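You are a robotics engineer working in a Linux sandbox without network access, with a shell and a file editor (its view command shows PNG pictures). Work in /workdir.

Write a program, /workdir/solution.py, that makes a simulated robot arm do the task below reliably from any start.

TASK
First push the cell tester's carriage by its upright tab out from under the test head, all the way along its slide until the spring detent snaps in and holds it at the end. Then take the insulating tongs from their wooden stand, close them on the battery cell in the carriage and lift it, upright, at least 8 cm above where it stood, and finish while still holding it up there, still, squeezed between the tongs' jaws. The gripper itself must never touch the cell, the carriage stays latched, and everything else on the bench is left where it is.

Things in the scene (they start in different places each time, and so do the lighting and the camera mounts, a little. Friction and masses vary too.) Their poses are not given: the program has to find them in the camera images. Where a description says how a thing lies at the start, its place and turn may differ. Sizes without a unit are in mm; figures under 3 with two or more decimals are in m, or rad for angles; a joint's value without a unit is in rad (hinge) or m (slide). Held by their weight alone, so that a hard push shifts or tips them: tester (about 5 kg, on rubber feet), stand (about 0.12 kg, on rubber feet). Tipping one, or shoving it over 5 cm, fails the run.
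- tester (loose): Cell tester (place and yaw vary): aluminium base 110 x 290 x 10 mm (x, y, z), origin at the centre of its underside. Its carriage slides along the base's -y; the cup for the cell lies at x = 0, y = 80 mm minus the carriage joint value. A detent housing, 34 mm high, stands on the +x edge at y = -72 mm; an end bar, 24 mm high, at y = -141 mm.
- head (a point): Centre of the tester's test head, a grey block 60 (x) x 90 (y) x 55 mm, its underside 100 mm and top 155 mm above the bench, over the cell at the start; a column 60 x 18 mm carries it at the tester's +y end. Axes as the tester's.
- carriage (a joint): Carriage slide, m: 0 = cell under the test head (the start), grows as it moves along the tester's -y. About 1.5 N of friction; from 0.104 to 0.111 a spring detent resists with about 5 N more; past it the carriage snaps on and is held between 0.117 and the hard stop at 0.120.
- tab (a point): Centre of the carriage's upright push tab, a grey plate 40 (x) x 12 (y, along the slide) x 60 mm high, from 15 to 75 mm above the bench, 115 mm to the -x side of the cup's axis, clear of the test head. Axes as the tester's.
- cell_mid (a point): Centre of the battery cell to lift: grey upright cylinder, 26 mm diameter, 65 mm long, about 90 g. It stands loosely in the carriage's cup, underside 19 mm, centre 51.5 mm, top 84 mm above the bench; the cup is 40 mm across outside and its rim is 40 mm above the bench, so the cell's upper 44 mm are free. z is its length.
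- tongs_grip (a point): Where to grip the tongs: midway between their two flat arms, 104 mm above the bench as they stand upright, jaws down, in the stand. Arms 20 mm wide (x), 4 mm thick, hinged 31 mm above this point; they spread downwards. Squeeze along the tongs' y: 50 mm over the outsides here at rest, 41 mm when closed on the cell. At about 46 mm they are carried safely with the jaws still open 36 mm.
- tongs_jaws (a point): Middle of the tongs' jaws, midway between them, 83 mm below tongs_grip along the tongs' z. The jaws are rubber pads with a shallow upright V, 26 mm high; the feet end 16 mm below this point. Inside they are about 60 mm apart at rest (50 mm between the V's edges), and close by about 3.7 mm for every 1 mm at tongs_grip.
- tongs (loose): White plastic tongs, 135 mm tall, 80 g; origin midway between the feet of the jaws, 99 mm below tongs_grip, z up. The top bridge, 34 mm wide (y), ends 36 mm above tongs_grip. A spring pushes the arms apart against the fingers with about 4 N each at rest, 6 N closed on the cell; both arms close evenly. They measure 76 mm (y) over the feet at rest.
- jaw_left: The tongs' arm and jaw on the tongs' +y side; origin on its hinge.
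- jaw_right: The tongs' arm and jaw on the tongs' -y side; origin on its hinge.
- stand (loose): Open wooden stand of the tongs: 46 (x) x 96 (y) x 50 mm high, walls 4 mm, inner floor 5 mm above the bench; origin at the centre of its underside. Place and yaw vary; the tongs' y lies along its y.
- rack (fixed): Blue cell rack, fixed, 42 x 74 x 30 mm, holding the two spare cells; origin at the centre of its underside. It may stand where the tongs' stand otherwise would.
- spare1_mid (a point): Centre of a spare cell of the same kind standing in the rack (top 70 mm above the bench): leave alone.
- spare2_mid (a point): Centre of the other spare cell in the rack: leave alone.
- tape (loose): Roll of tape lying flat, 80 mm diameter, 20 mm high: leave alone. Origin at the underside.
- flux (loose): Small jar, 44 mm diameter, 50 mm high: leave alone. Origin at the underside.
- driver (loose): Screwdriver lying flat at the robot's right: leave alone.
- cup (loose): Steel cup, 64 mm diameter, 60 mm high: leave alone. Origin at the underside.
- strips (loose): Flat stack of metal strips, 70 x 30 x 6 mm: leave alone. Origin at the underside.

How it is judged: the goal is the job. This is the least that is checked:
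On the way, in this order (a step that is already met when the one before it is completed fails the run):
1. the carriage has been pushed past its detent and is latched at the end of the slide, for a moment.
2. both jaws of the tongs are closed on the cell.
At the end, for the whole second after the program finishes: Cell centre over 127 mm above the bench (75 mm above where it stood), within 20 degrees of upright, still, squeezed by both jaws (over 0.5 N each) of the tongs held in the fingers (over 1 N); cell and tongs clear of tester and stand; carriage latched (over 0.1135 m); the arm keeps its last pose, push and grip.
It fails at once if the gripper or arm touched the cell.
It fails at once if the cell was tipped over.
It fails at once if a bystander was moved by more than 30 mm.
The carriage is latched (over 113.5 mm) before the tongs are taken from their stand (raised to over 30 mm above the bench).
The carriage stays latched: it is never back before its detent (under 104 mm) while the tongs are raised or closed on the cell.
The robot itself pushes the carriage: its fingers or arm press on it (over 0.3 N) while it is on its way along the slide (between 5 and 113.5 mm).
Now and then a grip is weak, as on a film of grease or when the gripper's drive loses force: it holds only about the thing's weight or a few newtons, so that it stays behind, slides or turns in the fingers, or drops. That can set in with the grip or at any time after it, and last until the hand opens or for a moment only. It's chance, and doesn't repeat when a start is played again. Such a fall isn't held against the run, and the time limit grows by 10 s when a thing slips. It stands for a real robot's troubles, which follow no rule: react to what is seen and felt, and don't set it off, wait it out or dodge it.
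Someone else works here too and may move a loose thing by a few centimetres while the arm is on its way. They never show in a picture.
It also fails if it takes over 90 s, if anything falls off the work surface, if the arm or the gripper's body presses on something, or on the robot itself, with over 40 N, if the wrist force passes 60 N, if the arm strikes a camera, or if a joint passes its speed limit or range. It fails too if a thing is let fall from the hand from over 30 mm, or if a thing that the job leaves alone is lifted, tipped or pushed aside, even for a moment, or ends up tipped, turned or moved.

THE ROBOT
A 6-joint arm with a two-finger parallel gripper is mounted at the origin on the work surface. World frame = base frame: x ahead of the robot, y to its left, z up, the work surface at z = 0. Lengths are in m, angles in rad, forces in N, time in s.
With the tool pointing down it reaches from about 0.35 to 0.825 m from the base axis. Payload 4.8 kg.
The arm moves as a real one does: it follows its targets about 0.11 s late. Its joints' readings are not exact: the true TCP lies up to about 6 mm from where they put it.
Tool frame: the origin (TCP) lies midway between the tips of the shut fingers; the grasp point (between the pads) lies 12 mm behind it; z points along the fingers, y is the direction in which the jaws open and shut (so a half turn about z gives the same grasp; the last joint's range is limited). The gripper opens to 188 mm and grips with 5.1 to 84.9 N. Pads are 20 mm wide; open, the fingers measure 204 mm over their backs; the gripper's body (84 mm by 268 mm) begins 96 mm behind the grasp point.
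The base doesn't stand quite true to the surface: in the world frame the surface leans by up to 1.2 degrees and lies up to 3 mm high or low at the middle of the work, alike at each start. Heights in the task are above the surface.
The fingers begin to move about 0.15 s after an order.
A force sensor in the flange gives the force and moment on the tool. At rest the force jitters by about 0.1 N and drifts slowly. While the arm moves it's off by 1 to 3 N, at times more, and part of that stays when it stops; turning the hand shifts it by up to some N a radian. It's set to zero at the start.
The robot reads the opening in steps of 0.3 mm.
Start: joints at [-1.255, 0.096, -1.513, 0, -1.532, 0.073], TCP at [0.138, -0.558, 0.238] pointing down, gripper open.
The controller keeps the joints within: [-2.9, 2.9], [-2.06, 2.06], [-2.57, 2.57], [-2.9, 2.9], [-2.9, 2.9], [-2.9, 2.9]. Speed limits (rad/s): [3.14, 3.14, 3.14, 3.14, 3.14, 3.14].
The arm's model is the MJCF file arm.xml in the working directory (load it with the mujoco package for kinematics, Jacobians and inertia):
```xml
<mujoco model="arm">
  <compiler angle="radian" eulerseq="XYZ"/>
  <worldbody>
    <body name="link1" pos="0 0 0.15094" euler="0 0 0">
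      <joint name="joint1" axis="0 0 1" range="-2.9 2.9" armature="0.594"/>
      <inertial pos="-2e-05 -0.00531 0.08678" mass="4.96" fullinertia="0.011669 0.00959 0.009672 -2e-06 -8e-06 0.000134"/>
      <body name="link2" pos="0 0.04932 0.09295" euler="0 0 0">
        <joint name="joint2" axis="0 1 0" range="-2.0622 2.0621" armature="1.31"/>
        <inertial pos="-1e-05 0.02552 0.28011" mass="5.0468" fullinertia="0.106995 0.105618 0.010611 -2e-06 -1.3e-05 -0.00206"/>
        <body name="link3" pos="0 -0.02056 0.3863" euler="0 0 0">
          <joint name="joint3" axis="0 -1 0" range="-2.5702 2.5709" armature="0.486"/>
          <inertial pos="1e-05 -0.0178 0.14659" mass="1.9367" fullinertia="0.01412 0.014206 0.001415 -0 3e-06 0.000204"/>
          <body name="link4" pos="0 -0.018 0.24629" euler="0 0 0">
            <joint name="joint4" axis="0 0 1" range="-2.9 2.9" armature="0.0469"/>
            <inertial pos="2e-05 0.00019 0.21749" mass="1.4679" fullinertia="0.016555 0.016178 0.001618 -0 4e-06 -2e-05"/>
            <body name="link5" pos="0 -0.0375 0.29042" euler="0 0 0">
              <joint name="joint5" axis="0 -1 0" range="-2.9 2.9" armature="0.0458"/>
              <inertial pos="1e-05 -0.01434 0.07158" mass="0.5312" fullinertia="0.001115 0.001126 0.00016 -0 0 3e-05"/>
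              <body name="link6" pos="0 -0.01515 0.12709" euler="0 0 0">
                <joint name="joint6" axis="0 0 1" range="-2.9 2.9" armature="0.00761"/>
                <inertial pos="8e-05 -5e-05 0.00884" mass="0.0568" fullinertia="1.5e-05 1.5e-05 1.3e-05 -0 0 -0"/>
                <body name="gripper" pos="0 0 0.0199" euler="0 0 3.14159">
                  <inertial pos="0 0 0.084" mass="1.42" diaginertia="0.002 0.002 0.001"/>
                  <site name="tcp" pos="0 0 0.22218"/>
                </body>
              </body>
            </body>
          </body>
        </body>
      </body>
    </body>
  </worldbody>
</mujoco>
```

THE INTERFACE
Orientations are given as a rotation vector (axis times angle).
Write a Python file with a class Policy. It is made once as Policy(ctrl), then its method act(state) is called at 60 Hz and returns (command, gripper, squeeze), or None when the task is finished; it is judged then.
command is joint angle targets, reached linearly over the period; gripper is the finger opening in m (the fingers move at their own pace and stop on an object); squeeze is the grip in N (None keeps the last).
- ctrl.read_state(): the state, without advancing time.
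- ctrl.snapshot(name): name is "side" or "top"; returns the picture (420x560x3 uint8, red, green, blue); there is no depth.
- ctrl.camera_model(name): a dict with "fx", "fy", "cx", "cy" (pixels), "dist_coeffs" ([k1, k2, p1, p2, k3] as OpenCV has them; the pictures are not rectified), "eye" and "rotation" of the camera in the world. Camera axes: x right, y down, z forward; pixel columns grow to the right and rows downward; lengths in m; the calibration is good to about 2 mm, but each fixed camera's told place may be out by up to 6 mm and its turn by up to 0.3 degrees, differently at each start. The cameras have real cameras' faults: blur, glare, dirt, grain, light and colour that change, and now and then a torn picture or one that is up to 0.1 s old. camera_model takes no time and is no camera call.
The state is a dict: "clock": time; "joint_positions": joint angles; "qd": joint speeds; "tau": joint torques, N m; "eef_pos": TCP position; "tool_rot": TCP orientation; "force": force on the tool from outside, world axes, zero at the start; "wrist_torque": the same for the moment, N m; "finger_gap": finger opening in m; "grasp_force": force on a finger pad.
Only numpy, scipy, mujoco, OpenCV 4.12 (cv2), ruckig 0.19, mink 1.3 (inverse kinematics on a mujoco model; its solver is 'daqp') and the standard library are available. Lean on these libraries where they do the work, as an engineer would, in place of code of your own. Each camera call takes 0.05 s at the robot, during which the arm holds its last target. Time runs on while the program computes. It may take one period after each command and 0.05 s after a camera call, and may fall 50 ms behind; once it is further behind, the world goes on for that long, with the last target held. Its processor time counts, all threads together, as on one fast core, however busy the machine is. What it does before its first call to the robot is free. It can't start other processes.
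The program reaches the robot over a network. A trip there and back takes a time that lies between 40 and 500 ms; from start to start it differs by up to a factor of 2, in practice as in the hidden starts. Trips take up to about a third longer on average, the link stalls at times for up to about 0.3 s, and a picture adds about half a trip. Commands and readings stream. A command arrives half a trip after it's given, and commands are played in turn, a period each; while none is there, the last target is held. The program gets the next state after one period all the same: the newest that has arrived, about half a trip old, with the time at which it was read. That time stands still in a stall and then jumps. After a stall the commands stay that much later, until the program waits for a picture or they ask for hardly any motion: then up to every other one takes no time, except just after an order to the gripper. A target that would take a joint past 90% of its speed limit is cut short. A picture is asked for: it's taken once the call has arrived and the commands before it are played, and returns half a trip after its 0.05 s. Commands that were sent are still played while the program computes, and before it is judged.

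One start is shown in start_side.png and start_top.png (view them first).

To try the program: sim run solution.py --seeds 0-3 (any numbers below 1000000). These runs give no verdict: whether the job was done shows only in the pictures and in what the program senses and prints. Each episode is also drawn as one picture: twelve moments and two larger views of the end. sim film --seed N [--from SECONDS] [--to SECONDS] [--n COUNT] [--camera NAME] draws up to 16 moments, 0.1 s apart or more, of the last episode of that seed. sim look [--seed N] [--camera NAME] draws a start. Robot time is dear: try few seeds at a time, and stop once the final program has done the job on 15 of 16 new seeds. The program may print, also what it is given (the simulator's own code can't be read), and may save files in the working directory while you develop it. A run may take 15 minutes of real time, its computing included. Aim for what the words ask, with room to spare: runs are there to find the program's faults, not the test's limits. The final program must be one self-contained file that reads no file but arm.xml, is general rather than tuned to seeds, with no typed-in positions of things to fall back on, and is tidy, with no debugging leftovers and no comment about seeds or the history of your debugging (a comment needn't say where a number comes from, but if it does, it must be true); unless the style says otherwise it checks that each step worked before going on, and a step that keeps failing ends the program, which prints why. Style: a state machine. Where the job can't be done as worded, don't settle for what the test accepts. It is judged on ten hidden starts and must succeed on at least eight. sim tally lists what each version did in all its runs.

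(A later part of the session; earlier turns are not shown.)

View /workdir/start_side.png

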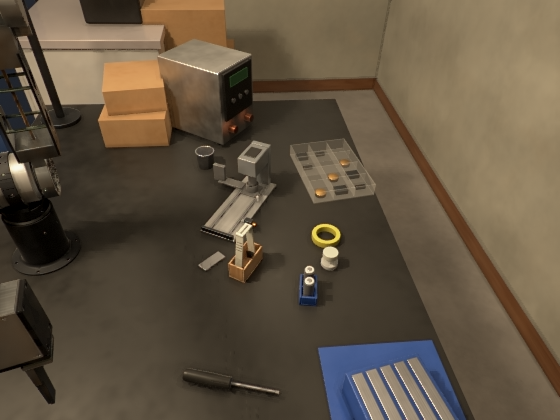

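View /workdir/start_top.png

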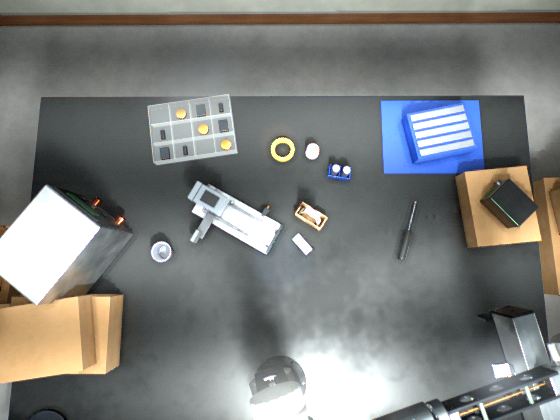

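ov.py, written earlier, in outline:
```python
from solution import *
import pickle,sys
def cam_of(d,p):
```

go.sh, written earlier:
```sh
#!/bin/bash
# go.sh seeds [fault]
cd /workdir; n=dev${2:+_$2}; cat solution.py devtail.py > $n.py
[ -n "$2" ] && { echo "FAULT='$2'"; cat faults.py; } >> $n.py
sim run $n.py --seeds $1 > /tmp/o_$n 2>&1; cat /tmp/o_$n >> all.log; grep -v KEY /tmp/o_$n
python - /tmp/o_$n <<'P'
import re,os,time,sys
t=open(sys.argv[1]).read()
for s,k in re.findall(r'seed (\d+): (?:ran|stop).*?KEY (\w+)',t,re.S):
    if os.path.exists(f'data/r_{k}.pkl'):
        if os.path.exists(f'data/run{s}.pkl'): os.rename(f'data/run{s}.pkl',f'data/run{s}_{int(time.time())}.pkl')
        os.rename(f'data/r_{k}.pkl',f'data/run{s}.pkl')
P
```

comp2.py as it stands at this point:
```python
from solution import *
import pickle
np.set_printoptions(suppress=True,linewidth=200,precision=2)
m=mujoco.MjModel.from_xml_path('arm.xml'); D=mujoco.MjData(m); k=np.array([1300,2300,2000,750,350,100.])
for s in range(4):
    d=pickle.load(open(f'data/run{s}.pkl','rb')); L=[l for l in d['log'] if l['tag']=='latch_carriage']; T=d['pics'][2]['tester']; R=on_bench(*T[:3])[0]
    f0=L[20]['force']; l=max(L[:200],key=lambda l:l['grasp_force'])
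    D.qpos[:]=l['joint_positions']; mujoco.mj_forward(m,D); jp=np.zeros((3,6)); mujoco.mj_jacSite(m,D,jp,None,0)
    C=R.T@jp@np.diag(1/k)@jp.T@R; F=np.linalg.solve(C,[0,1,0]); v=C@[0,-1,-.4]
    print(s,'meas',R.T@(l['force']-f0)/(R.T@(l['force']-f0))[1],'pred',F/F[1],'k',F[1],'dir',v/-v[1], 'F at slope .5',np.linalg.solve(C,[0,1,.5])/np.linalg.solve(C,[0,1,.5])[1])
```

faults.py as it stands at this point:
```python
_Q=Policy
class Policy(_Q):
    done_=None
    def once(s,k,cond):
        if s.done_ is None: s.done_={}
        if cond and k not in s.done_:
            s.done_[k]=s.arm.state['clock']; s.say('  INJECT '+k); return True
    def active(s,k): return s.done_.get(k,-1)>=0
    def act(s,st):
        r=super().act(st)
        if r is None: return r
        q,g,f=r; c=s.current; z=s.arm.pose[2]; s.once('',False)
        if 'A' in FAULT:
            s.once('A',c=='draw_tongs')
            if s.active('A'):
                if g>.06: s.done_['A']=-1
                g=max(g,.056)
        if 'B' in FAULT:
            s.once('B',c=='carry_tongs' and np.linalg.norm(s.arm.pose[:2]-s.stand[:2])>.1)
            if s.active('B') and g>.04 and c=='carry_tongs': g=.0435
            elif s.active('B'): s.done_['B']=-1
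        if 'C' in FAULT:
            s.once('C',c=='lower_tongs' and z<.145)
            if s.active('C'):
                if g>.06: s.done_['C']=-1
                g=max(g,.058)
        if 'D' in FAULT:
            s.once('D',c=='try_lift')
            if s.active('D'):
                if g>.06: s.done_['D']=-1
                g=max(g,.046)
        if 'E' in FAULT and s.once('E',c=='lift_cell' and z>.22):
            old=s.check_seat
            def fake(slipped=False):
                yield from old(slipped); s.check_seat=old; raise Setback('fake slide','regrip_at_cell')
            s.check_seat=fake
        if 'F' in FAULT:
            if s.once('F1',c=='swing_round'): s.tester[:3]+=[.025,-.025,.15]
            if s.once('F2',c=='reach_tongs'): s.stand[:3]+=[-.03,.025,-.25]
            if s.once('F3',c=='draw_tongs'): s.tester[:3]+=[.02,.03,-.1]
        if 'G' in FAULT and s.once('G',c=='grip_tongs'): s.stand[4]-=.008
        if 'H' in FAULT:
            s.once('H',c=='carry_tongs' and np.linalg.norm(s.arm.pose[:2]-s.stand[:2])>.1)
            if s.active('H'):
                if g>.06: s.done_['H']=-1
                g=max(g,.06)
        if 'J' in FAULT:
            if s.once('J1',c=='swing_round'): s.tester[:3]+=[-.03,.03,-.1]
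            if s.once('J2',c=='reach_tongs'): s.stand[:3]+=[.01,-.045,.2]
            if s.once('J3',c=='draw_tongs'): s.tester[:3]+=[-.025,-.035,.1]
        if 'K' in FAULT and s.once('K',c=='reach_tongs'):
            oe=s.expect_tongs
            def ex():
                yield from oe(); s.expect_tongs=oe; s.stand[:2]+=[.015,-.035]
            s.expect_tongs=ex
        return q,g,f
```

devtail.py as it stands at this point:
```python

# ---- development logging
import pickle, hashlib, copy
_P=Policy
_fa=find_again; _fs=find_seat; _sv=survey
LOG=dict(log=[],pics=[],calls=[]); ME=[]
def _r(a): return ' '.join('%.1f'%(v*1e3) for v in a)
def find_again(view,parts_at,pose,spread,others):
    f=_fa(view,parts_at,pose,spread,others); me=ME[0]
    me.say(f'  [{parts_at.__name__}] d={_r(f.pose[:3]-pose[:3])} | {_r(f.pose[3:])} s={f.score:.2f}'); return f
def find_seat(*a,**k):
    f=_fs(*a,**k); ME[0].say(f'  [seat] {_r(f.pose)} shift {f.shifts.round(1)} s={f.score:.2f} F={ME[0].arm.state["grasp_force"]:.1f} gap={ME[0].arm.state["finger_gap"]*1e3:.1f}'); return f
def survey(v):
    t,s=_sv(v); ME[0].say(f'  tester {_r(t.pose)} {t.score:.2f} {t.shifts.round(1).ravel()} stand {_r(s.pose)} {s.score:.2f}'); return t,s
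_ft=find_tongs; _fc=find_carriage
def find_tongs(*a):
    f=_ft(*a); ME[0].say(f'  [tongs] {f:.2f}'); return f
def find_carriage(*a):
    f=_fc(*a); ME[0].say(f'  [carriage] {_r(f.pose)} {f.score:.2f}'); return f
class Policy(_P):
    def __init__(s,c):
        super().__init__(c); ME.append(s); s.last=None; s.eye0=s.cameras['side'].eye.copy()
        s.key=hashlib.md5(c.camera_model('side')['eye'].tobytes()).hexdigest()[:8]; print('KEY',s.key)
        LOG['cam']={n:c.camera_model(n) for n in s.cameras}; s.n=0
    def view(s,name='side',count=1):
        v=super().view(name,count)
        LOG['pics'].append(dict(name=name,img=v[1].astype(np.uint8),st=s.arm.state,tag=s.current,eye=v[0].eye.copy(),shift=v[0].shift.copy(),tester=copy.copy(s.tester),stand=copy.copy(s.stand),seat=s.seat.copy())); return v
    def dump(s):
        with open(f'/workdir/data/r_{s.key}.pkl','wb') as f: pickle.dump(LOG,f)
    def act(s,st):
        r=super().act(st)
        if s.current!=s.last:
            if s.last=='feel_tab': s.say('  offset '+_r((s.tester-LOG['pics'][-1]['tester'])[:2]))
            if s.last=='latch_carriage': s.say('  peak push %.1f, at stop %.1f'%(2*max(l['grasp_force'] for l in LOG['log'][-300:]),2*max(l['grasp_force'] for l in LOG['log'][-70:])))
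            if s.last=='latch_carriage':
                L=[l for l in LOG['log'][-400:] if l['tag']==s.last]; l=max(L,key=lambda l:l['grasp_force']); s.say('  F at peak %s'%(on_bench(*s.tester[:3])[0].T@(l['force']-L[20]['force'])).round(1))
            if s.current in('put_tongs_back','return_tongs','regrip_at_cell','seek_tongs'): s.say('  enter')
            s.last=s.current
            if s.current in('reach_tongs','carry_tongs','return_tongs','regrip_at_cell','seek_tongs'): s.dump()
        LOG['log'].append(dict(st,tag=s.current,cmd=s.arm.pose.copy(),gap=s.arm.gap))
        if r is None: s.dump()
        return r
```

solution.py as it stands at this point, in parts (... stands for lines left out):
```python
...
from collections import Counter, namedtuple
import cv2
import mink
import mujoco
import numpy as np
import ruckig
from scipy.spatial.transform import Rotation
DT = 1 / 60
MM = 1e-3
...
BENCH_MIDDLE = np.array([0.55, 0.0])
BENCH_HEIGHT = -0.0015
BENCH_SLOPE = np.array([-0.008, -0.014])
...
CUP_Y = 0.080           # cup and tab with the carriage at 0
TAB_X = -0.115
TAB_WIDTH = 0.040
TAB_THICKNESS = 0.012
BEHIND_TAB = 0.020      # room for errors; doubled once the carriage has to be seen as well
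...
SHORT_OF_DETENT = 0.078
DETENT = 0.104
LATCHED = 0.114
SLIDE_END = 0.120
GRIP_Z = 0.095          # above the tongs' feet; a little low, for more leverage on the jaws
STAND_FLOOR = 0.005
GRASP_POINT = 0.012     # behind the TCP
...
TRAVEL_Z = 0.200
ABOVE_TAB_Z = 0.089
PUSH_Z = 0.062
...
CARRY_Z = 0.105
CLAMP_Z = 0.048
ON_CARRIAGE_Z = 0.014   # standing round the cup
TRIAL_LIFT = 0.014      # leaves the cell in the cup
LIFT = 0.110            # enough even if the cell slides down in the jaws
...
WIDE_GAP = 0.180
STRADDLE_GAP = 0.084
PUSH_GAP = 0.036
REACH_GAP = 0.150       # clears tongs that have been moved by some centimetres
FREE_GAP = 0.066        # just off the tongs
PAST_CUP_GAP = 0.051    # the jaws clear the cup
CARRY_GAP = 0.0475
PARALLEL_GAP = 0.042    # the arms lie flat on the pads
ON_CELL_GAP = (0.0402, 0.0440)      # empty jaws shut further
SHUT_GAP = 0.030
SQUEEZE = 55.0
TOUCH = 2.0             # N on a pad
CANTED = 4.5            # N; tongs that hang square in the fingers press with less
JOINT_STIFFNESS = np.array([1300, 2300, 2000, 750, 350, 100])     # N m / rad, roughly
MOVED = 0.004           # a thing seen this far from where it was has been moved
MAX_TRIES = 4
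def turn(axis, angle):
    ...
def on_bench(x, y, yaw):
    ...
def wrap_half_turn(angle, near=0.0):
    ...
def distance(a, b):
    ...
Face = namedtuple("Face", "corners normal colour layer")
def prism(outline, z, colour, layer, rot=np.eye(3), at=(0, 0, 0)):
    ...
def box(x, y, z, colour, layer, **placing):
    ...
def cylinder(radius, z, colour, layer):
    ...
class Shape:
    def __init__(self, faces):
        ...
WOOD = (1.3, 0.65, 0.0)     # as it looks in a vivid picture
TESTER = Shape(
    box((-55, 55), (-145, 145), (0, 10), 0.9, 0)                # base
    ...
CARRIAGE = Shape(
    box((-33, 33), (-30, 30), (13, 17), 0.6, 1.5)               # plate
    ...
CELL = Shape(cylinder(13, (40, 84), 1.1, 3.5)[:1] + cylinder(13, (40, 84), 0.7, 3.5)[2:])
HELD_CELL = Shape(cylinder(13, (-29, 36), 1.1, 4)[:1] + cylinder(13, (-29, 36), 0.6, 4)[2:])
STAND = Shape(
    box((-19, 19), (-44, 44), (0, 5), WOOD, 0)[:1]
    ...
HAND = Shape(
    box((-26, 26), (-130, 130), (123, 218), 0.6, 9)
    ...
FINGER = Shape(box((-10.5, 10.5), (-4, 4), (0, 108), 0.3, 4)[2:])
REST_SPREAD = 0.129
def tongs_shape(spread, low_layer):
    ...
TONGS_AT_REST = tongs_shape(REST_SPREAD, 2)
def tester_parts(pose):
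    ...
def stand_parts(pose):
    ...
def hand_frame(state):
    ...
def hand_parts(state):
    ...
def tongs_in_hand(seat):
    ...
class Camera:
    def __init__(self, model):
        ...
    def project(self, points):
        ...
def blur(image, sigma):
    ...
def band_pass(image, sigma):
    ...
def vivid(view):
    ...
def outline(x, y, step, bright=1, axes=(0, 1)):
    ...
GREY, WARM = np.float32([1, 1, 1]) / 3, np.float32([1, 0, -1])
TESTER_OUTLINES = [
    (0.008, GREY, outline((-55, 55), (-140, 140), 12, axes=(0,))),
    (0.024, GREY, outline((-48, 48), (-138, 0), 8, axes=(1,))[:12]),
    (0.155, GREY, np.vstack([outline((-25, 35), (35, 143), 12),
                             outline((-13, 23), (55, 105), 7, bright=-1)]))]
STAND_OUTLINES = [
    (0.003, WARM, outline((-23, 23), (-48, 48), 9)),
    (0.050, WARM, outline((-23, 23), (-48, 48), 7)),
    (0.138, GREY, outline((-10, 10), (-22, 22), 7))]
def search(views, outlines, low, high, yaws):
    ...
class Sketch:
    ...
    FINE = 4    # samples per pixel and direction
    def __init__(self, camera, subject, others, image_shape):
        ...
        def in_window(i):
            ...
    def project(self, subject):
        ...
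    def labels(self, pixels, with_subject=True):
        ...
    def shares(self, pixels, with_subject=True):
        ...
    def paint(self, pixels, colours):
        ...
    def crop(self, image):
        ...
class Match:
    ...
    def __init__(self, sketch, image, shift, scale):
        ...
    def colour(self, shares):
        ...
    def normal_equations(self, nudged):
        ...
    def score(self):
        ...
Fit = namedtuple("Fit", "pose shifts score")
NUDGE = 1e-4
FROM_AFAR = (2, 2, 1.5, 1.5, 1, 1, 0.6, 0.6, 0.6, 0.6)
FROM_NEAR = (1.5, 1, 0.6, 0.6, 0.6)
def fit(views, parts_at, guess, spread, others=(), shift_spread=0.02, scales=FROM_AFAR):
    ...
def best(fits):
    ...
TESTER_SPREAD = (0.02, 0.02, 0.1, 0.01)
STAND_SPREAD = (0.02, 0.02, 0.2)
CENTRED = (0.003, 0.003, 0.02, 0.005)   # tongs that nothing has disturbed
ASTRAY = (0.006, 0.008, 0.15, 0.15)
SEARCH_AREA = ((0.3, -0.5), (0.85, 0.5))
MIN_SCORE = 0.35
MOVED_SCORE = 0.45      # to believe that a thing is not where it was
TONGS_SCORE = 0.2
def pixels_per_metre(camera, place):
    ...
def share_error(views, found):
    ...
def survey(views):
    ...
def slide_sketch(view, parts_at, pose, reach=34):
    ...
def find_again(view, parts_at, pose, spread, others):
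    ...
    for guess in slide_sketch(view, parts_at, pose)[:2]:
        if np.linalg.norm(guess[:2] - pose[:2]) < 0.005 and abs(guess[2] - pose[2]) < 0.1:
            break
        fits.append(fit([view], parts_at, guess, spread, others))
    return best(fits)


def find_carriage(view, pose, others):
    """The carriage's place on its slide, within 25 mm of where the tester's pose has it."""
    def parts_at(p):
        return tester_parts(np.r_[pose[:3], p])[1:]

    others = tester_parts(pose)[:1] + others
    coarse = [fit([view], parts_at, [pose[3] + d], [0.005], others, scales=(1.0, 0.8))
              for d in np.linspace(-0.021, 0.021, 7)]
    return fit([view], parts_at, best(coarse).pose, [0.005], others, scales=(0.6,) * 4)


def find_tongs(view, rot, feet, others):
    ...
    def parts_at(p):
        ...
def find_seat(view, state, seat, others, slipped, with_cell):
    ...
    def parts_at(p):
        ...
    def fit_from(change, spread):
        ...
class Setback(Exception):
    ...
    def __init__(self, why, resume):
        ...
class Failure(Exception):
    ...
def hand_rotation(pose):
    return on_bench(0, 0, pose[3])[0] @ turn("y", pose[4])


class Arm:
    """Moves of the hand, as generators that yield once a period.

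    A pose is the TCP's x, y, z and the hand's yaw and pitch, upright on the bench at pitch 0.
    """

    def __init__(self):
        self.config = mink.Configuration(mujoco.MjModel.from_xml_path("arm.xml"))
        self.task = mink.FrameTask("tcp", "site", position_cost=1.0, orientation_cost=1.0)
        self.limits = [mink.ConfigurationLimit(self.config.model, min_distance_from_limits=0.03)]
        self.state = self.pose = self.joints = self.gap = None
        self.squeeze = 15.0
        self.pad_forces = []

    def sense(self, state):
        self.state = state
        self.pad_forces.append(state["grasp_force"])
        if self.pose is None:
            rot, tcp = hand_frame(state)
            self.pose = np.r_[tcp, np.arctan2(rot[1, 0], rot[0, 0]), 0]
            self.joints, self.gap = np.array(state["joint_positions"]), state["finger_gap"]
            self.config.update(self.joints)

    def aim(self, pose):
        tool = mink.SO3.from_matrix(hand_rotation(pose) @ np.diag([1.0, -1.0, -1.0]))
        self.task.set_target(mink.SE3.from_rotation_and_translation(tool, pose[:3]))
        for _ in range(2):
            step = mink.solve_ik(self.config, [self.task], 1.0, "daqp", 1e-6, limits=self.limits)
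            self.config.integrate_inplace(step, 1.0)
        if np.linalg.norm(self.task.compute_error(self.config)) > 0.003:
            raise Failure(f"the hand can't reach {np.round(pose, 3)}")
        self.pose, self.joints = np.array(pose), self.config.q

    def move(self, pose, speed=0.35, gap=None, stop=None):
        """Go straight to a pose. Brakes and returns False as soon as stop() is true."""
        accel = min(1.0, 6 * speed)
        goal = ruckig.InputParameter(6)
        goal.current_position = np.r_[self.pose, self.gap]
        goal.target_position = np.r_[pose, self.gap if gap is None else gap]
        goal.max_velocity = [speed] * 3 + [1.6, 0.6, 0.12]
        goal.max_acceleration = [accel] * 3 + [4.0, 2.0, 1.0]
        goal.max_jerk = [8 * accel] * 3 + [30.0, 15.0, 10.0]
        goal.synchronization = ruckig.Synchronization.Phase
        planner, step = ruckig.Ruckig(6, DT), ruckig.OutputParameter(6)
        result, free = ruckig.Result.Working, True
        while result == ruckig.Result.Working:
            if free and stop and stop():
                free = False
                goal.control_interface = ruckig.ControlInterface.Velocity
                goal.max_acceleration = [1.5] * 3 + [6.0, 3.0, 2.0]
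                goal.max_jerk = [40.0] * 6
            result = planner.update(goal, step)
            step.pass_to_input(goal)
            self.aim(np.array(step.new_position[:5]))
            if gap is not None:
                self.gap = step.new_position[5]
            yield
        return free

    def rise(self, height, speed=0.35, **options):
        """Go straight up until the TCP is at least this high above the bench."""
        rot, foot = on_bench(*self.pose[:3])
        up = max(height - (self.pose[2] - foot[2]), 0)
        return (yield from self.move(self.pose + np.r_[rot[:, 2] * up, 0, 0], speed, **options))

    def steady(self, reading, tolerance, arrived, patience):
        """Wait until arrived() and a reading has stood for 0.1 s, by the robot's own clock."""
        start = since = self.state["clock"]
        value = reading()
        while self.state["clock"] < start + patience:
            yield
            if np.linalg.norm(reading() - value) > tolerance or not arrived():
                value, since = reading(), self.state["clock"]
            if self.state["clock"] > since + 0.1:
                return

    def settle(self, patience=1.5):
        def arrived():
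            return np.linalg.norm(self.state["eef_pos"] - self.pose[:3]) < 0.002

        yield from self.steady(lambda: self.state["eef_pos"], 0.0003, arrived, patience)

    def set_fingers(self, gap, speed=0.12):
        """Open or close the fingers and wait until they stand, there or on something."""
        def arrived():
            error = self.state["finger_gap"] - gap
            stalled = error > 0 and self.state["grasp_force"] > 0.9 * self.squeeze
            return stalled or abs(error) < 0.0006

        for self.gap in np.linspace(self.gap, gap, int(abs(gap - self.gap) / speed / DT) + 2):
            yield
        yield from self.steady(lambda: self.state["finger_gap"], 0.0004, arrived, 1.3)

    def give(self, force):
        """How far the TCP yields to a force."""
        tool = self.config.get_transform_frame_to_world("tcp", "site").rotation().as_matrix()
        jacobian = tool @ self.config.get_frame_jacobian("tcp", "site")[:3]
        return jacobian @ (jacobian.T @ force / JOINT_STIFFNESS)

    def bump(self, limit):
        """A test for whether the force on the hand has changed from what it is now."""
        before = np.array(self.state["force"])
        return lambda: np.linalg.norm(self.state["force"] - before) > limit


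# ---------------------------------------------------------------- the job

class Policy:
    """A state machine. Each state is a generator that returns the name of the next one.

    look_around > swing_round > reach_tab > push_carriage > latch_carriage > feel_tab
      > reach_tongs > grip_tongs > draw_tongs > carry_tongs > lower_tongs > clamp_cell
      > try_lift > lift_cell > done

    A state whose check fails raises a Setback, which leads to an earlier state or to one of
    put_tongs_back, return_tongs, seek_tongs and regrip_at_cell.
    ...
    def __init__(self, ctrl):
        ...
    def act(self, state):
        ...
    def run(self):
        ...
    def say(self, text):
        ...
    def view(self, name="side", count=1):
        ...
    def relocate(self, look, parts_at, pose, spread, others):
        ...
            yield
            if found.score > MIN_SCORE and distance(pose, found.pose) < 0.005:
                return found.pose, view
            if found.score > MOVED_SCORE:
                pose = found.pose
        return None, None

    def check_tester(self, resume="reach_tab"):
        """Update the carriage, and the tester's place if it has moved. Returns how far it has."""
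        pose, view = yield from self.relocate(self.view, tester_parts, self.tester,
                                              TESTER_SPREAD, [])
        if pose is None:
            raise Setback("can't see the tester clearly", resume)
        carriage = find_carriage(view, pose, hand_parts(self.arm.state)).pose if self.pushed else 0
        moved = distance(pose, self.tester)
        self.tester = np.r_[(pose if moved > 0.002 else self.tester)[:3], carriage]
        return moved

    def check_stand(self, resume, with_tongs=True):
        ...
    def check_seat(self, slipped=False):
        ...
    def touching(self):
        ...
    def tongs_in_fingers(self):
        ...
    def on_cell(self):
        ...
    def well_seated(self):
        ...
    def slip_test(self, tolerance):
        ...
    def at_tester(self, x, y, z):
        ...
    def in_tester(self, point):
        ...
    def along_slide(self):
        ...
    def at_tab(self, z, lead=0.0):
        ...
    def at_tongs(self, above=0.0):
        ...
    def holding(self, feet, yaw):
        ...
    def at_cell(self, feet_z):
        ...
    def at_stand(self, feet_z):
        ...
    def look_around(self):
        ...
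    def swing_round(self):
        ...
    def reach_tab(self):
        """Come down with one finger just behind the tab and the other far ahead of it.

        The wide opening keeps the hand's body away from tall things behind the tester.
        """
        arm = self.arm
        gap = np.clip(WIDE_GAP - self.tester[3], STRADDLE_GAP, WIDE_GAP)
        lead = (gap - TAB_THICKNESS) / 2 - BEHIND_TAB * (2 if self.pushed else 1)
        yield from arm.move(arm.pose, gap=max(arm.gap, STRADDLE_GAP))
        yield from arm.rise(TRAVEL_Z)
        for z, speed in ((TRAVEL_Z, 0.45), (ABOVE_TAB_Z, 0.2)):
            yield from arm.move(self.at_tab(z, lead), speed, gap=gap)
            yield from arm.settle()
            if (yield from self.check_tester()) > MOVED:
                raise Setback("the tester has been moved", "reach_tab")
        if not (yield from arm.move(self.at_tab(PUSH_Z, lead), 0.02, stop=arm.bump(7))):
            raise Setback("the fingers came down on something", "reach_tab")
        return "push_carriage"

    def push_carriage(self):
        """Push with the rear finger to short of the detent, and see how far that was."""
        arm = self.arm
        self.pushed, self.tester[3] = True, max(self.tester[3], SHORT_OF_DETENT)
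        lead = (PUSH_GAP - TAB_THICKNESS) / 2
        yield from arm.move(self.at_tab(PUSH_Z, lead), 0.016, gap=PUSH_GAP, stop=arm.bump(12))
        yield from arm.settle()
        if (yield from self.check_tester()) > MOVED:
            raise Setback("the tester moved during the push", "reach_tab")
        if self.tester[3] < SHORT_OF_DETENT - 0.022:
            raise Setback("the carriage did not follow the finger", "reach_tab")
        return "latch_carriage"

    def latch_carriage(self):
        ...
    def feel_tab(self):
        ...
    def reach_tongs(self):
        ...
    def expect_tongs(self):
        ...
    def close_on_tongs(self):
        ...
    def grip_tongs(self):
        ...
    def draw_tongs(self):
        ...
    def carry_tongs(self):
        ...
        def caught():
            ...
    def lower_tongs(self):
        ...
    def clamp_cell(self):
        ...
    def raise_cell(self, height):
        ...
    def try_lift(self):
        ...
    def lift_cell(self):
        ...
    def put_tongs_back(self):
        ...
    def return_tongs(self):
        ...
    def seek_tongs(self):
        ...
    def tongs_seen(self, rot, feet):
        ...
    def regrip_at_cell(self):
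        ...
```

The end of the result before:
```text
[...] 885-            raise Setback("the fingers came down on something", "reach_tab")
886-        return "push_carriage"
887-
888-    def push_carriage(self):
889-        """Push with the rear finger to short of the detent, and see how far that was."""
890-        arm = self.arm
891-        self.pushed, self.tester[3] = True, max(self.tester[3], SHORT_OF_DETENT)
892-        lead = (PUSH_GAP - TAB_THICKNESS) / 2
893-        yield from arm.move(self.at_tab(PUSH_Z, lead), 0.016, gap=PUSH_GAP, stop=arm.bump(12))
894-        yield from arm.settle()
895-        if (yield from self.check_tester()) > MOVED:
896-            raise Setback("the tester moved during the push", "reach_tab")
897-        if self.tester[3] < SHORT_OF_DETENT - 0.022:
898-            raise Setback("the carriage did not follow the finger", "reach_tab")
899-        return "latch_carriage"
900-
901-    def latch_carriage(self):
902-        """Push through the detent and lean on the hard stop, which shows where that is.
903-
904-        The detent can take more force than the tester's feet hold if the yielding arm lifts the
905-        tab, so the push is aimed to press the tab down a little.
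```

```bash
cd /workdir && export OMP_NUM_THREADS=1 OPENBLAS_NUM_THREADS=1; python - <<'E'
s=open('solution.py').read()
def rep(a,b):
    global s
    assert s.count(a)==1,(a,s.count(a)); s=s.replace(a,b)
rep('''def find_carriage(view, pose, others):
    """The carriage's place on its slide, within 25 mm of where the tester's pose has it."""
''','''def find_carriage(view, pose, others, anywhere):
    """The carriage's place: within 25 mm of where the tester's pose has it, or anywhere."""
''')
rep('''    coarse = [fit([view], parts_at, [pose[3] + d], [0.005], others, scales=(1.0, 0.8))
              for d in np.linspace(-0.021, 0.021, 7)]
''','''    places = np.linspace(0, SLIDE_END, 18) if anywhere else pose[3] + np.linspace(-0.021, 0.021, 7)
    coarse = [fit([view], parts_at, [p], [0.005], others, scales=(1.0, 0.8)) for p in places]
''')
rep('''    def check_tester(self, resume="reach_tab"):''','''    def check_tester(self, resume="reach_tab", anywhere=False):''')
rep('''        carriage = find_carriage(view, pose, hand_parts(self.arm.state)).pose if self.pushed else 0
''','''        hand = hand_parts(self.arm.state)
        carriage = find_carriage(view, pose, hand, anywhere).pose if self.pushed else 0
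''')
rep('''            if (yield from self.check_tester()) > MOVED:
                raise Setback("the tester has been moved", "reach_tab")
''','''            if (yield from self.check_tester(anywhere=z == TRAVEL_Z)) > MOVED:
                raise Setback("the tester has been moved", "reach_tab")
''')
open('solution.py','w').write(s)
E
cat > t_any.py <<'E'
from ov import *
from multiprocessing import Pool
def job(s):
    d=pickle.load(open(f'data/run{s}.pkl','rb')); out=[]
    for tag,k in (('reach_tab',0),('reach_tab',-1),('push_carriage',0),('feel_tab',0)):
        p=[p for p in d['pics'] if p['tag']==tag][k]
        cam=cam_of(d,p); img=p['img'].astype(np.float32)
        f=find_carriage((cam,img),p['tester'],hand_parts(p['st']),True)
        # the tester's own fit with the carriage guessed wrongly
        g=p['tester'].copy(); g[3]=.078 if tag=='reach_tab' else 0
        w=find_again((cam,img),tester_parts,g,TESTER_SPREAD,hand_parts(p['st']))
        out.append('%6.1f (%.2f) [%.1f %.2f]'%(f.pose[0]*1e3,f.score,distance(w.pose,g)*1e3,w.score))
    return s,out
with Pool(8) as P:
    for o in P.map(job,[17,18,21,22,23,200]+list(range(100,108))): print(*o)
E
python t_any.py
```

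```text
17 ['   0.2 (0.69) [0.5 0.54]', '   0.2 (0.64) [0.4 0.57]', '  75.7 (0.62) [0.4 0.61]', ' 120.2 (0.65) [0.1 0.59]']
18 ['   0.8 (0.71) [0.2 0.53]', '   0.7 (0.67) [0.4 0.53]', '  70.0 (0.59) [0.3 0.54]', ' 122.2 (0.64) [0.3 0.56]']
21 ['   0.7 (0.58) [1.2 0.52]', '   0.4 (0.47) [1.6 0.53]', '  72.0 (0.53) [1.3 0.47]', ' 121.1 (0.68) [1.0 0.43]']
22 ['  -0.1 (0.61) [0.4 0.69]', '  -1.3 (0.46) [0.4 0.70]', '  74.9 (0.50) [0.6 0.64]', ' 120.3 (0.70) [0.7 0.48]']
23 ['  -0.4 (0.68) [0.5 0.71]', '  -1.5 (0.66) [0.5 0.71]', '  79.9 (0.59) [0.4 0.70]', ' 119.7 (0.73) [0.6 0.65]']
200 ['  -0.7 (0.72) [0.5 0.56]', '  -1.7 (0.64) [0.1 0.59]', '  76.9 (0.53) [0.2 0.58]', ' 118.5 (0.56) [4.9 0.42]']
100 ['   1.1 (0.59) [0.2 0.65]', '   1.1 (0.51) [0.3 0.60]', '  84.1 (0.48) [0.3 0.62]', ' 120.0 (0.57) [0.3 0.67]']
101 ['   2.4 (0.65) [0.5 0.63]', '  -1.1 (0.59) [0.6 0.63]', '  78.2 (0.56) [0.8 0.67]', ' 122.6 (0.75) [0.3 0.45]']
102 ['   0.2 (0.74) [1.3 0.60]', '   0.1 (0.68) [1.2 0.59]', '  72.4 (0.63) [1.3 0.64]', ' 120.3 (0.76) [0.6 0.49]']
103 ['  -1.3 (0.62) [1.1 0.68]', '  -2.5 (0.58) [1.2 0.62]', '  59.0 (0.41) [1.5 0.66]', ' 120.6 (0.69) [1.4 0.46]']
104 ['   1.3 (0.84) [0.6 0.60]', '   1.6 (0.80) [0.7 0.63]', '  74.7 (0.74) [0.6 0.64]', ' 120.0 (0.87) [0.4 0.57]']
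105 ['   0.4 (0.53) [0.3 0.72]', '   0.3 (0.37) [0.4 0.72]', '  72.6 (0.57) [0.4 0.68]', ' 121.0 (0.69) [0.9 0.50]']
106 ['   0.6 (0.67) [0.5 0.56]', '  -0.0 (0.58) [0.5 0.57]', '  80.4 (0.59) [0.9 0.56]', ' 119.2 (0.64) [1.6 0.51]']
107 ['   1.8 (0.63) [0.3 0.64]', '   3.5 (0.60) [0.6 0.61]', '  84.6 (0.49) [0.6 0.65]', ' 119.1 (0.54) [0.9 0.50]']
```

```bash
cd /workdir && python - <<'E'
s=open('faults.py').read()
s=s.replace("        return q,g,f","""        if 'L' in FAULT and s.once('L',c=='push_carriage'):
            ol=s.latch_carriage
            def lt():
                yield; s.latch_carriage=ol; s.tester[3]=.03; raise Setback('fake push trouble','reach_tab')
            s.latch_carriage=lt
        if 'M' in FAULT and s.once('M',c=='latch_carriage'):
            of=s.feel_tab
            def ft():
                yield; s.feel_tab=of; raise Setback('fake not latched','reach_tab')
            s.feel_tab=ft
        return q,g,f""")
open('faults.py','w').write(s)
E
(./go.sh 22 LE; ./go.sh 7 M) | grep -v -E "_parts\] d=-?[0-2]\.[0-9] -?[0-2]\.[0-9] |printed" | cut -c1-150
```

```text
seed 22: stopped at 13.46 s: the program stopped with an error, or used up its computing time (13.46 s, 1.9 s of it while the program computed)
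  peaks (forces smoothed over 0.04 s; joint_speed as a share of its limit): {'wrist_N': 5.32, 'joint_speed': 0.39}
    Traceback (most recent call last):
      File "/workdir/dev_LE.py", line 1227, in act
        r=super().act(st)
      File "/workdir/dev_LE.py", line 1210, in act
        L=[l for l in LOG['log'][-400:] if l['tag']==s.last]; l=max(L,key=lambda l:l['grasp_force']); s.say('  F at peak %s'%(on_bench(*s.tester[:3])[
                                                                                                                                                      
    IndexError: list index out of range
      1.6 s, look_around:   tester 603.3 102.7 61.8 1.2 0.75 [-0. -0.  0.  0.] stand 645.0 -184.5 562.2 -2.2 -3.9 20.6 -1.3 0.78
     10.6 s, push_carriage:   INJECT L
     13.3 s, push_carriage:   [carriage] 74.7 0.50
     13.4 s, latch_carriage: fake push trouble
     13.4 s, reach_tab:   peak push 2.5, at stop 1.8
seed 22 drawn, picture: /workdir/pics/film_66_22.png
1 run
seed 7: ran (59.7 s, 4.18 s of it while the program computed)
  peaks (forces smoothed over 0.04 s; joint_speed as a share of its limit): {'wrist_N': 21.49, 'joint_speed': 0.52}
      1.8 s, look_around:   tester 564.9 281.6 74.9 0.6 0.81 [ 0. -0.  0.  0.] stand 469.6 -105.9 -127.6 3.7 0.2 21.8 -1.3 0.79
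     13.7 s, push_carriage:   [carriage] 74.5 0.57
     13.7 s, latch_carriage:   INJECT M
     16.9 s, latch_carriage:   [carriage] 113.1 0.54
     18.2 s, feel_tab:   peak push 19.3, at stop 11.5
     18.2 s, feel_tab:   F at peak [ 3.1 17.3  9.1]
     18.2 s, feel_tab: fake not latched
     18.2 s, reach_tab:   offset 0.0 0.0
     20.5 s, reach_tab:   [carriage] 119.6 0.69
     22.6 s, reach_tab:   [carriage] 120.0 0.61
     26.3 s, push_carriage:   [carriage] 119.9 0.54
     28.7 s, latch_carriage:   [carriage] 116.9 0.53
     29.9 s, feel_tab:   peak push 8.8, at stop 8.7
     29.9 s, feel_tab:   F at peak [ 2.6  8.5 -1.6]
     32.0 s, feel_tab:   [carriage] 119.6 0.59
     35.8 s, reach_tongs:   offset 2.7 -2.0
     47.1 s, draw_tongs:   [seat] -0.1 -1.4 3.2 shift [[-0.3 -0.5]] s=0.61 F=3.7 gap=47.7
     50.8 s, carry_tongs:   [carriage] 120.1 0.64
     51.2 s, carry_tongs:   [seat] -2.2 -0.9 1.5 shift [[ 0.1 -0.3]] s=0.74 F=3.7 gap=47.7
     55.5 s, try_lift:   [seat] -0.6 0.0 10.2 shift [[ 0.  -0.4]] s=0.74 F=54.9 gap=41.0
     57.8 s, lift_cell:   [seat] -1.8 -1.3 0.9 shift [[-0.2 -0.3]] s=0.72 F=54.9 gap=41.0
     58.2 s, done: the carriage is latched and the cell is held up in the tongs
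seed 7 drawn, picture: /workdir/pics/film_67_7.png
1 run
```

```bash
cd /workdir && python - <<'E'
s=open('devtail.py').read()
s=s.replace("            if s.last=='latch_carriage':\n                L=","            if s.last=='latch_carriage' and s.current=='feel_tab':\n                L=")
open('devtail.py','w').write(s)
E
./go.sh 22 LE | grep -v -E "_parts\] d=-?[0-2]\.[0-9] -?[0-2]\.[0-9] |printed" | cut -c1-150
```

```text
seed 22: ran (70.33 s, 5.67 s of it while the program computed)
  peaks (forces smoothed over 0.04 s; joint_speed as a share of its limit): {'wrist_N': 22.13, 'joint_speed': 0.52}
      1.6 s, look_around:   tester 603.3 102.7 61.8 1.2 0.75 [-0. -0.  0.  0.] stand 645.0 -184.5 562.2 -2.2 -3.9 20.6 -1.3 0.78
     10.7 s, push_carriage:   INJECT L
     13.3 s, push_carriage:   [carriage] 75.0 0.50
     13.5 s, latch_carriage: fake push trouble
     13.5 s, reach_tab:   peak push 2.3, at stop 1.7
     16.5 s, reach_tab:   [carriage] 74.1 0.64
     18.6 s, reach_tab:   [carriage] 74.9 0.54
     22.3 s, push_carriage:   [carriage] 75.0 0.49
     25.6 s, latch_carriage:   [carriage] 121.1 0.59
     26.8 s, feel_tab:   peak push 20.5, at stop 6.7
     26.8 s, feel_tab:   F at peak [ 5.8 20.3 10.1]
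     29.5 s, feel_tab:   [carriage] 119.6 0.70
     33.2 s, reach_tongs:   offset 0.4 -4.7
     43.5 s, draw_tongs:   [seat] 2.8 1.9 -6.1 shift [[0.2 0.1]] s=0.62 F=3.7 gap=47.7
     46.0 s, carry_tongs:   [carriage] 120.2 0.64
     46.4 s, carry_tongs:   [seat] 2.2 -1.1 13.4 shift [[ 0.3 -0.2]] s=0.74 F=3.7 gap=47.7
     50.7 s, try_lift:   [seat] 1.1 0.9 -7.1 shift [[ 0.4 -0.3]] s=0.74 F=55.0 gap=41.0
     52.0 s, lift_cell:   INJECT E
     53.1 s, lift_cell:   [seat] 2.4 -2.3 1.3 shift [[ 0.2 -0.1]] s=0.77 F=55.0 gap=41.0
     53.5 s, lift_cell: fake slide
     53.5 s, regrip_at_cell:   enter
     63.7 s, regrip_at_cell:   [seat] 0.2 0.7 1.2 shift [[0.4 0. ]] s=0.51 F=3.7 gap=47.7
     66.2 s, try_lift:   [seat] 0.8 2.8 6.6 shift [[ 0.4 -0.1]] s=0.79 F=54.9 gap=41.0
     68.5 s, lift_cell:   [seat] 2.6 1.2 39.1 shift [[ 0.3 -0.2]] s=0.76 F=54.9 gap=41.0
     68.9 s, done: the carriage is latched and the cell is held up in the tongs
seed 22 drawn, picture: /workdir/pics/film_68_22.png
1 run
```

```bash
cd /workdir && awk 'length>100{print FILENAME": "FNR}' solution.py; sim run solution.py --seeds 204-207 2>&1 | tee -a final.log
```

```text
seed 204: ran (45.76 s, 3.75 s of it while the program computed)
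  peaks (forces smoothed over 0.04 s; joint_speed as a share of its limit): {'wrist_N': 23.29, 'joint_speed': 0.52}
  printed:
     44.3 s, done: the carriage is latched and the cell is held up in the tongs
seed 205: ran (44.57 s, 3.75 s of it while the program computed)
  peaks (forces smoothed over 0.04 s; joint_speed as a share of its limit): {'wrist_N': 21.11, 'joint_speed': 0.65}
  printed:
     43.1 s, done: the carriage is latched and the cell is held up in the tongs
seed 206: ran (45.26 s, 3.87 s of it while the program computed)
  peaks (forces smoothed over 0.04 s; joint_speed as a share of its limit): {'wrist_N': 28.66, 'joint_speed': 0.71}
  printed:
     43.9 s, done: the carriage is latched and the cell is held up in the tongs
seed 207: ran (43.6 s, 3.55 s of it while the program computed)
  peaks (forces smoothed over 0.04 s; joint_speed as a share of its limit): {'wrist_N': 20.35, 'joint_speed': 0.52}
  printed:
     42.2 s, done: the carriage is latched and the cell is held up in the tongs
seed 204 drawn, picture: /workdir/pics/film_72_204.png
seed 205 drawn, picture: /workdir/pics/film_72_205.png
seed 206 drawn, picture: /workdir/pics/film_72_206.png
seed 207 drawn, picture: /workdir/pics/film_72_207.png
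4 run
```

```bash
cd /workdir && cat > ends.py <<'E'
import cv2,sys,glob,os,numpy as np
ims=[]
for s in sys.argv[1:]:
    f=max(glob.glob(f'pics/film_*_{s}.png'),key=os.path.getmtime); a=cv2.imread(f)
    b=cv2.resize(a[675:1025,760:1060],None,fx=1.3,fy=1.3,interpolation=cv2.INTER_CUBIC); cv2.putText(b,s,(5,22),0,.8,(0,255,255),2); ims.append(b)
cv2.imwrite('z.png',np.vstack([np.hstack(ims[i:i+4]) for i in range(0,len(ims),4)]))
E
sim run solution.py --seeds 208-211 2>&1 | tee -a final.log; python ends.py 204 205 206 207 208 209 210 211
```

View /workdir/z.png

```text
seed 208: ran (44.09 s, 2.98 s of it while the program computed)
  peaks (forces smoothed over 0.04 s; joint_speed as a share of its limit): {'wrist_N': 24.23, 'joint_speed': 0.52}
  printed:
     42.7 s, done: the carriage is latched and the cell is held up in the tongs
seed 209: ran (47.38 s, 3.84 s of it while the program computed)
  peaks (forces smoothed over 0.04 s; joint_speed as a share of its limit): {'wrist_N': 23.06, 'joint_speed': 0.52}
  printed:
     46.0 s, done: the carriage is latched and the cell is held up in the tongs
seed 210: ran (45.53 s, 3.59 s of it while the program computed)
  peaks (forces smoothed over 0.04 s; joint_speed as a share of its limit): {'wrist_N': 27.62, 'joint_speed': 0.58}
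  printed:
     44.1 s, done: the carriage is latched and the cell is held up in the tongs
seed 211: ran (44.41 s, 3.21 s of it while the program computed)
  peaks (forces smoothed over 0.04 s; joint_speed as a share of its limit): {'wrist_N': 22.88, 'joint_speed': 0.52}
  printed:
     43.0 s, done: the carriage is latched and the cell is held up in the tongs
seed 208 drawn, picture: /workdir/pics/film_76_208.png
seed 209 drawn, picture: /workdir/pics/film_76_209.png
seed 210 drawn, picture: /workdir/pics/film_76_210.png
seed 211 drawn, picture: /workdir/pics/film_76_211.png
4 run
```

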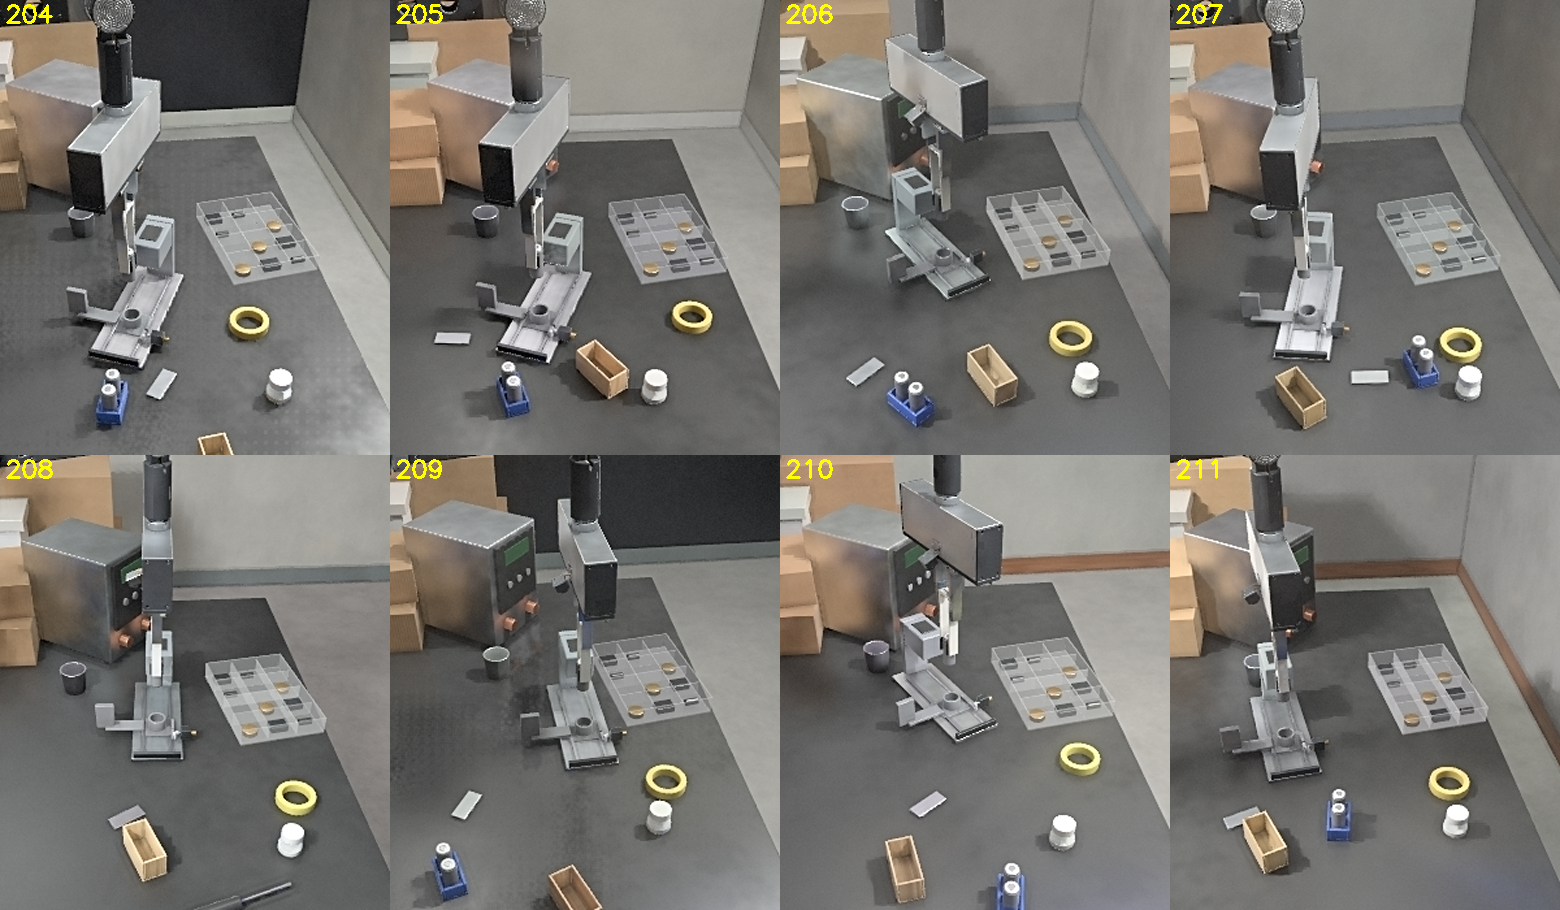

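```bash
cd /workdir && sim run solution.py --seeds 212-215 2>&1 | tee -a final.log
```

```text
seed 212: ran (44.72 s, 3.51 s of it while the program computed)
  peaks (forces smoothed over 0.04 s; joint_speed as a share of its limit): {'wrist_N': 24.64, 'joint_speed': 0.52}
  printed:
     43.3 s, done: the carriage is latched and the cell is held up in the tongs
seed 213: ran (46.78 s, 4.57 s of it while the program computed)
  peaks (forces smoothed over 0.04 s; joint_speed as a share of its limit): {'wrist_N': 20.96, 'joint_speed': 0.64}
  printed:
     45.3 s, done: the carriage is latched and the cell is held up in the tongs
seed 214: ran (45.95 s, 3.7 s of it while the program computed)
  peaks (forces smoothed over 0.04 s; joint_speed as a share of its limit): {'wrist_N': 26.52, 'joint_speed': 0.52}
  printed:
     44.5 s, done: the carriage is latched and the cell is held up in the tongs
seed 215: ran (48.05 s, 5.42 s of it while the program computed)
  peaks (forces smoothed over 0.04 s; joint_speed as a share of its limit): {'wrist_N': 22.74, 'joint_speed': 0.67}
  printed:
     46.6 s, done: the carriage is latched and the cell is held up in the tongs
seed 212 drawn, picture: /workdir/pics/film_80_212.png
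seed 213 drawn, picture: /workdir/pics/film_80_213.png
seed 214 drawn, picture: /workdir/pics/film_80_214.png
seed 215 drawn, picture: /workdir/pics/film_80_215.png
4 run
```

```bash
cd /workdir && sim run solution.py --seeds 216-219 2>&1 | tee -a final.log; python ends.py 212 213 214 215 216 217 218 219; sim tally | tail -9
```

View /workdir/z.png

```text
seed 216: ran (46.83 s, 4.6 s of it while the program computed)
  peaks (forces smoothed over 0.04 s; joint_speed as a share of its limit): {'wrist_N': 28.78, 'joint_speed': 0.64}
  printed:
     45.4 s, done: the carriage is latched and the cell is held up in the tongs
seed 217: ran (45.49 s, 3.12 s of it while the program computed)
  peaks (forces smoothed over 0.04 s; joint_speed as a share of its limit): {'wrist_N': 21.75, 'joint_speed': 0.52}
  printed:
     44.0 s, done: the carriage is latched and the cell is held up in the tongs
seed 218: ran (48.67 s, 3.44 s of it while the program computed)
  peaks (forces smoothed over 0.04 s; joint_speed as a share of its limit): {'wrist_N': 23.11, 'joint_speed': 0.52}
  printed:
     47.2 s, done: the carriage is latched and the cell is held up in the tongs
seed 219: ran (44.4 s, 4.0 s of it while the program computed)
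  peaks (forces smoothed over 0.04 s; joint_speed as a share of its limit): {'wrist_N': 21.82, 'joint_speed': 0.62}
  printed:
     43.0 s, done: the carriage is latched and the cell is held up in the tongs
seed 216 drawn, picture: /workdir/pics/film_84_216.png
seed 217 drawn, picture: /workdir/pics/film_84_217.png
seed 218 drawn, picture: /workdir/pics/film_84_218.png
seed 219 drawn, picture: /workdir/pics/film_84_219.png
4 run
version 16, dev_BC.py: 1 runs, on seeds 18; peak wrist force 20 N, highest fall 24 mm, largest shift of a thing to be left alone 0 mm
version 17, dev_J.py: 2 runs, on seeds 19-20; peak wrist force 25 N, highest fall 0 mm, largest shift of a thing to be left alone 0 mm
version 18, dev_KA.py: 2 runs, on seeds 22-23; peak wrist force 24 N, highest fall 13 mm, largest shift of a thing to be left alone 0 mm
version 19, solution.py: 4 runs, on seeds 200-203; peak wrist force 41 N, highest fall 0 mm, largest shift of a thing to be left alone 0 mm
version 20, dev.py: 1 runs, on seeds 200; peak wrist force 23 N, highest fall 0 mm, largest shift of a thing to be left alone 0 mm
version 21, dev_LE.py: 1 runs, on seeds 22; peak wrist force 5 N, highest fall 0 mm, largest shift of a thing to be left alone 0 mm
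version 22, dev_M.py: 1 runs, on seeds 7; peak wrist force 22 N, highest fall 0 mm, largest shift of a thing to be left alone 0 mm
version 23, dev_LE.py: 1 runs, on seeds 22; peak wrist force 22 N, highest fall 0 mm, largest shift of a thing to be left alone 0 mm
version 24, solution.py as it stands: 16 runs, on seeds 204-219; peak wrist force 29 N, highest fall 0 mm, largest shift of a thing to be left alone 0 mm
```

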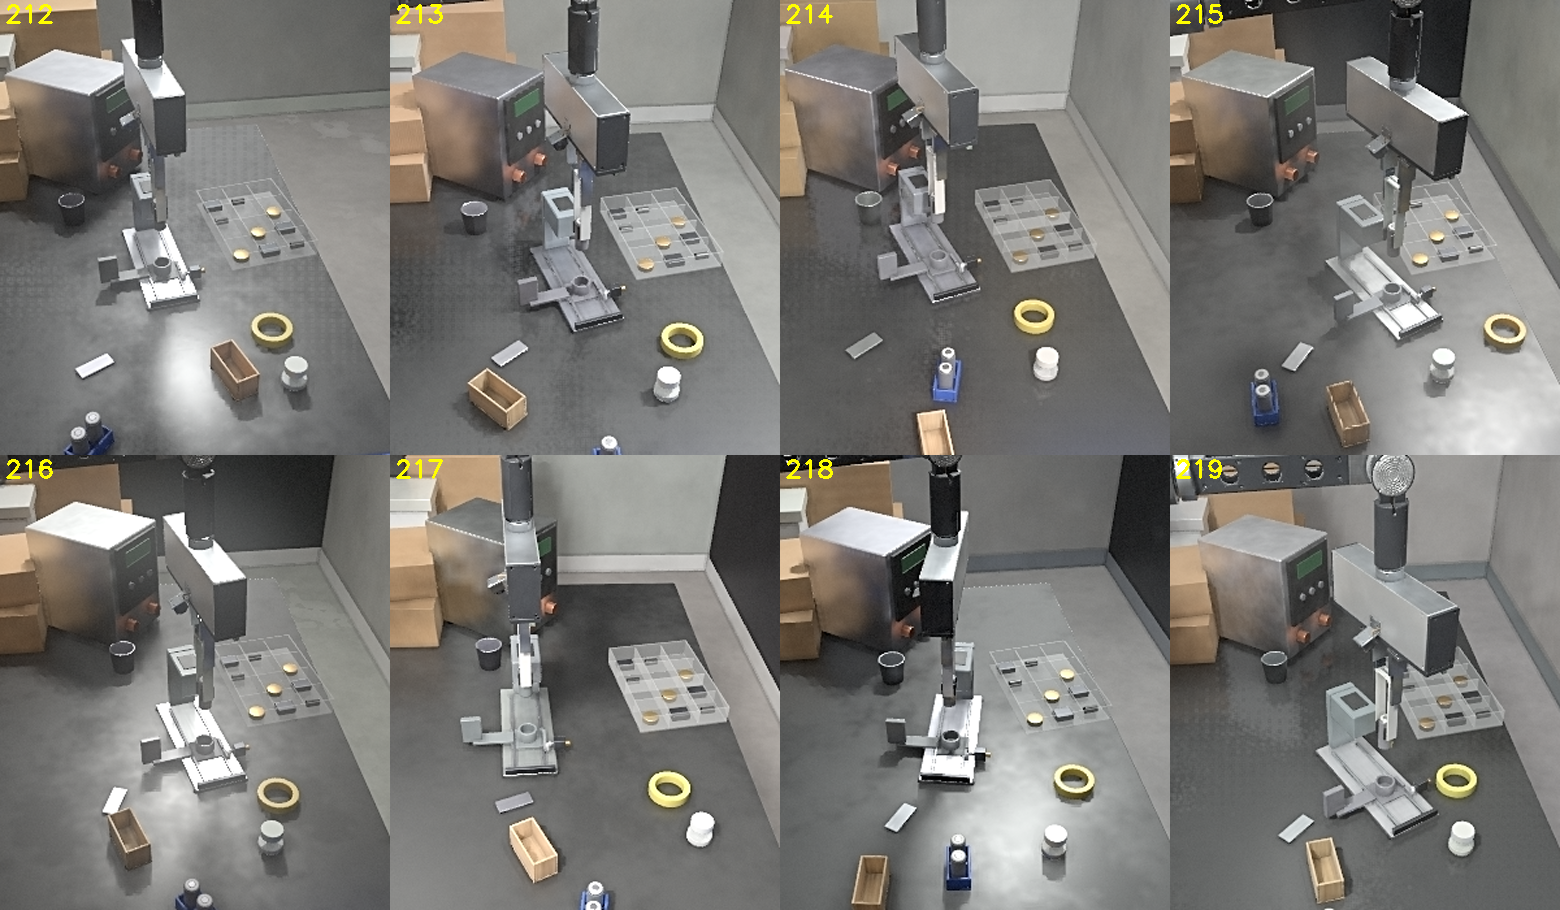

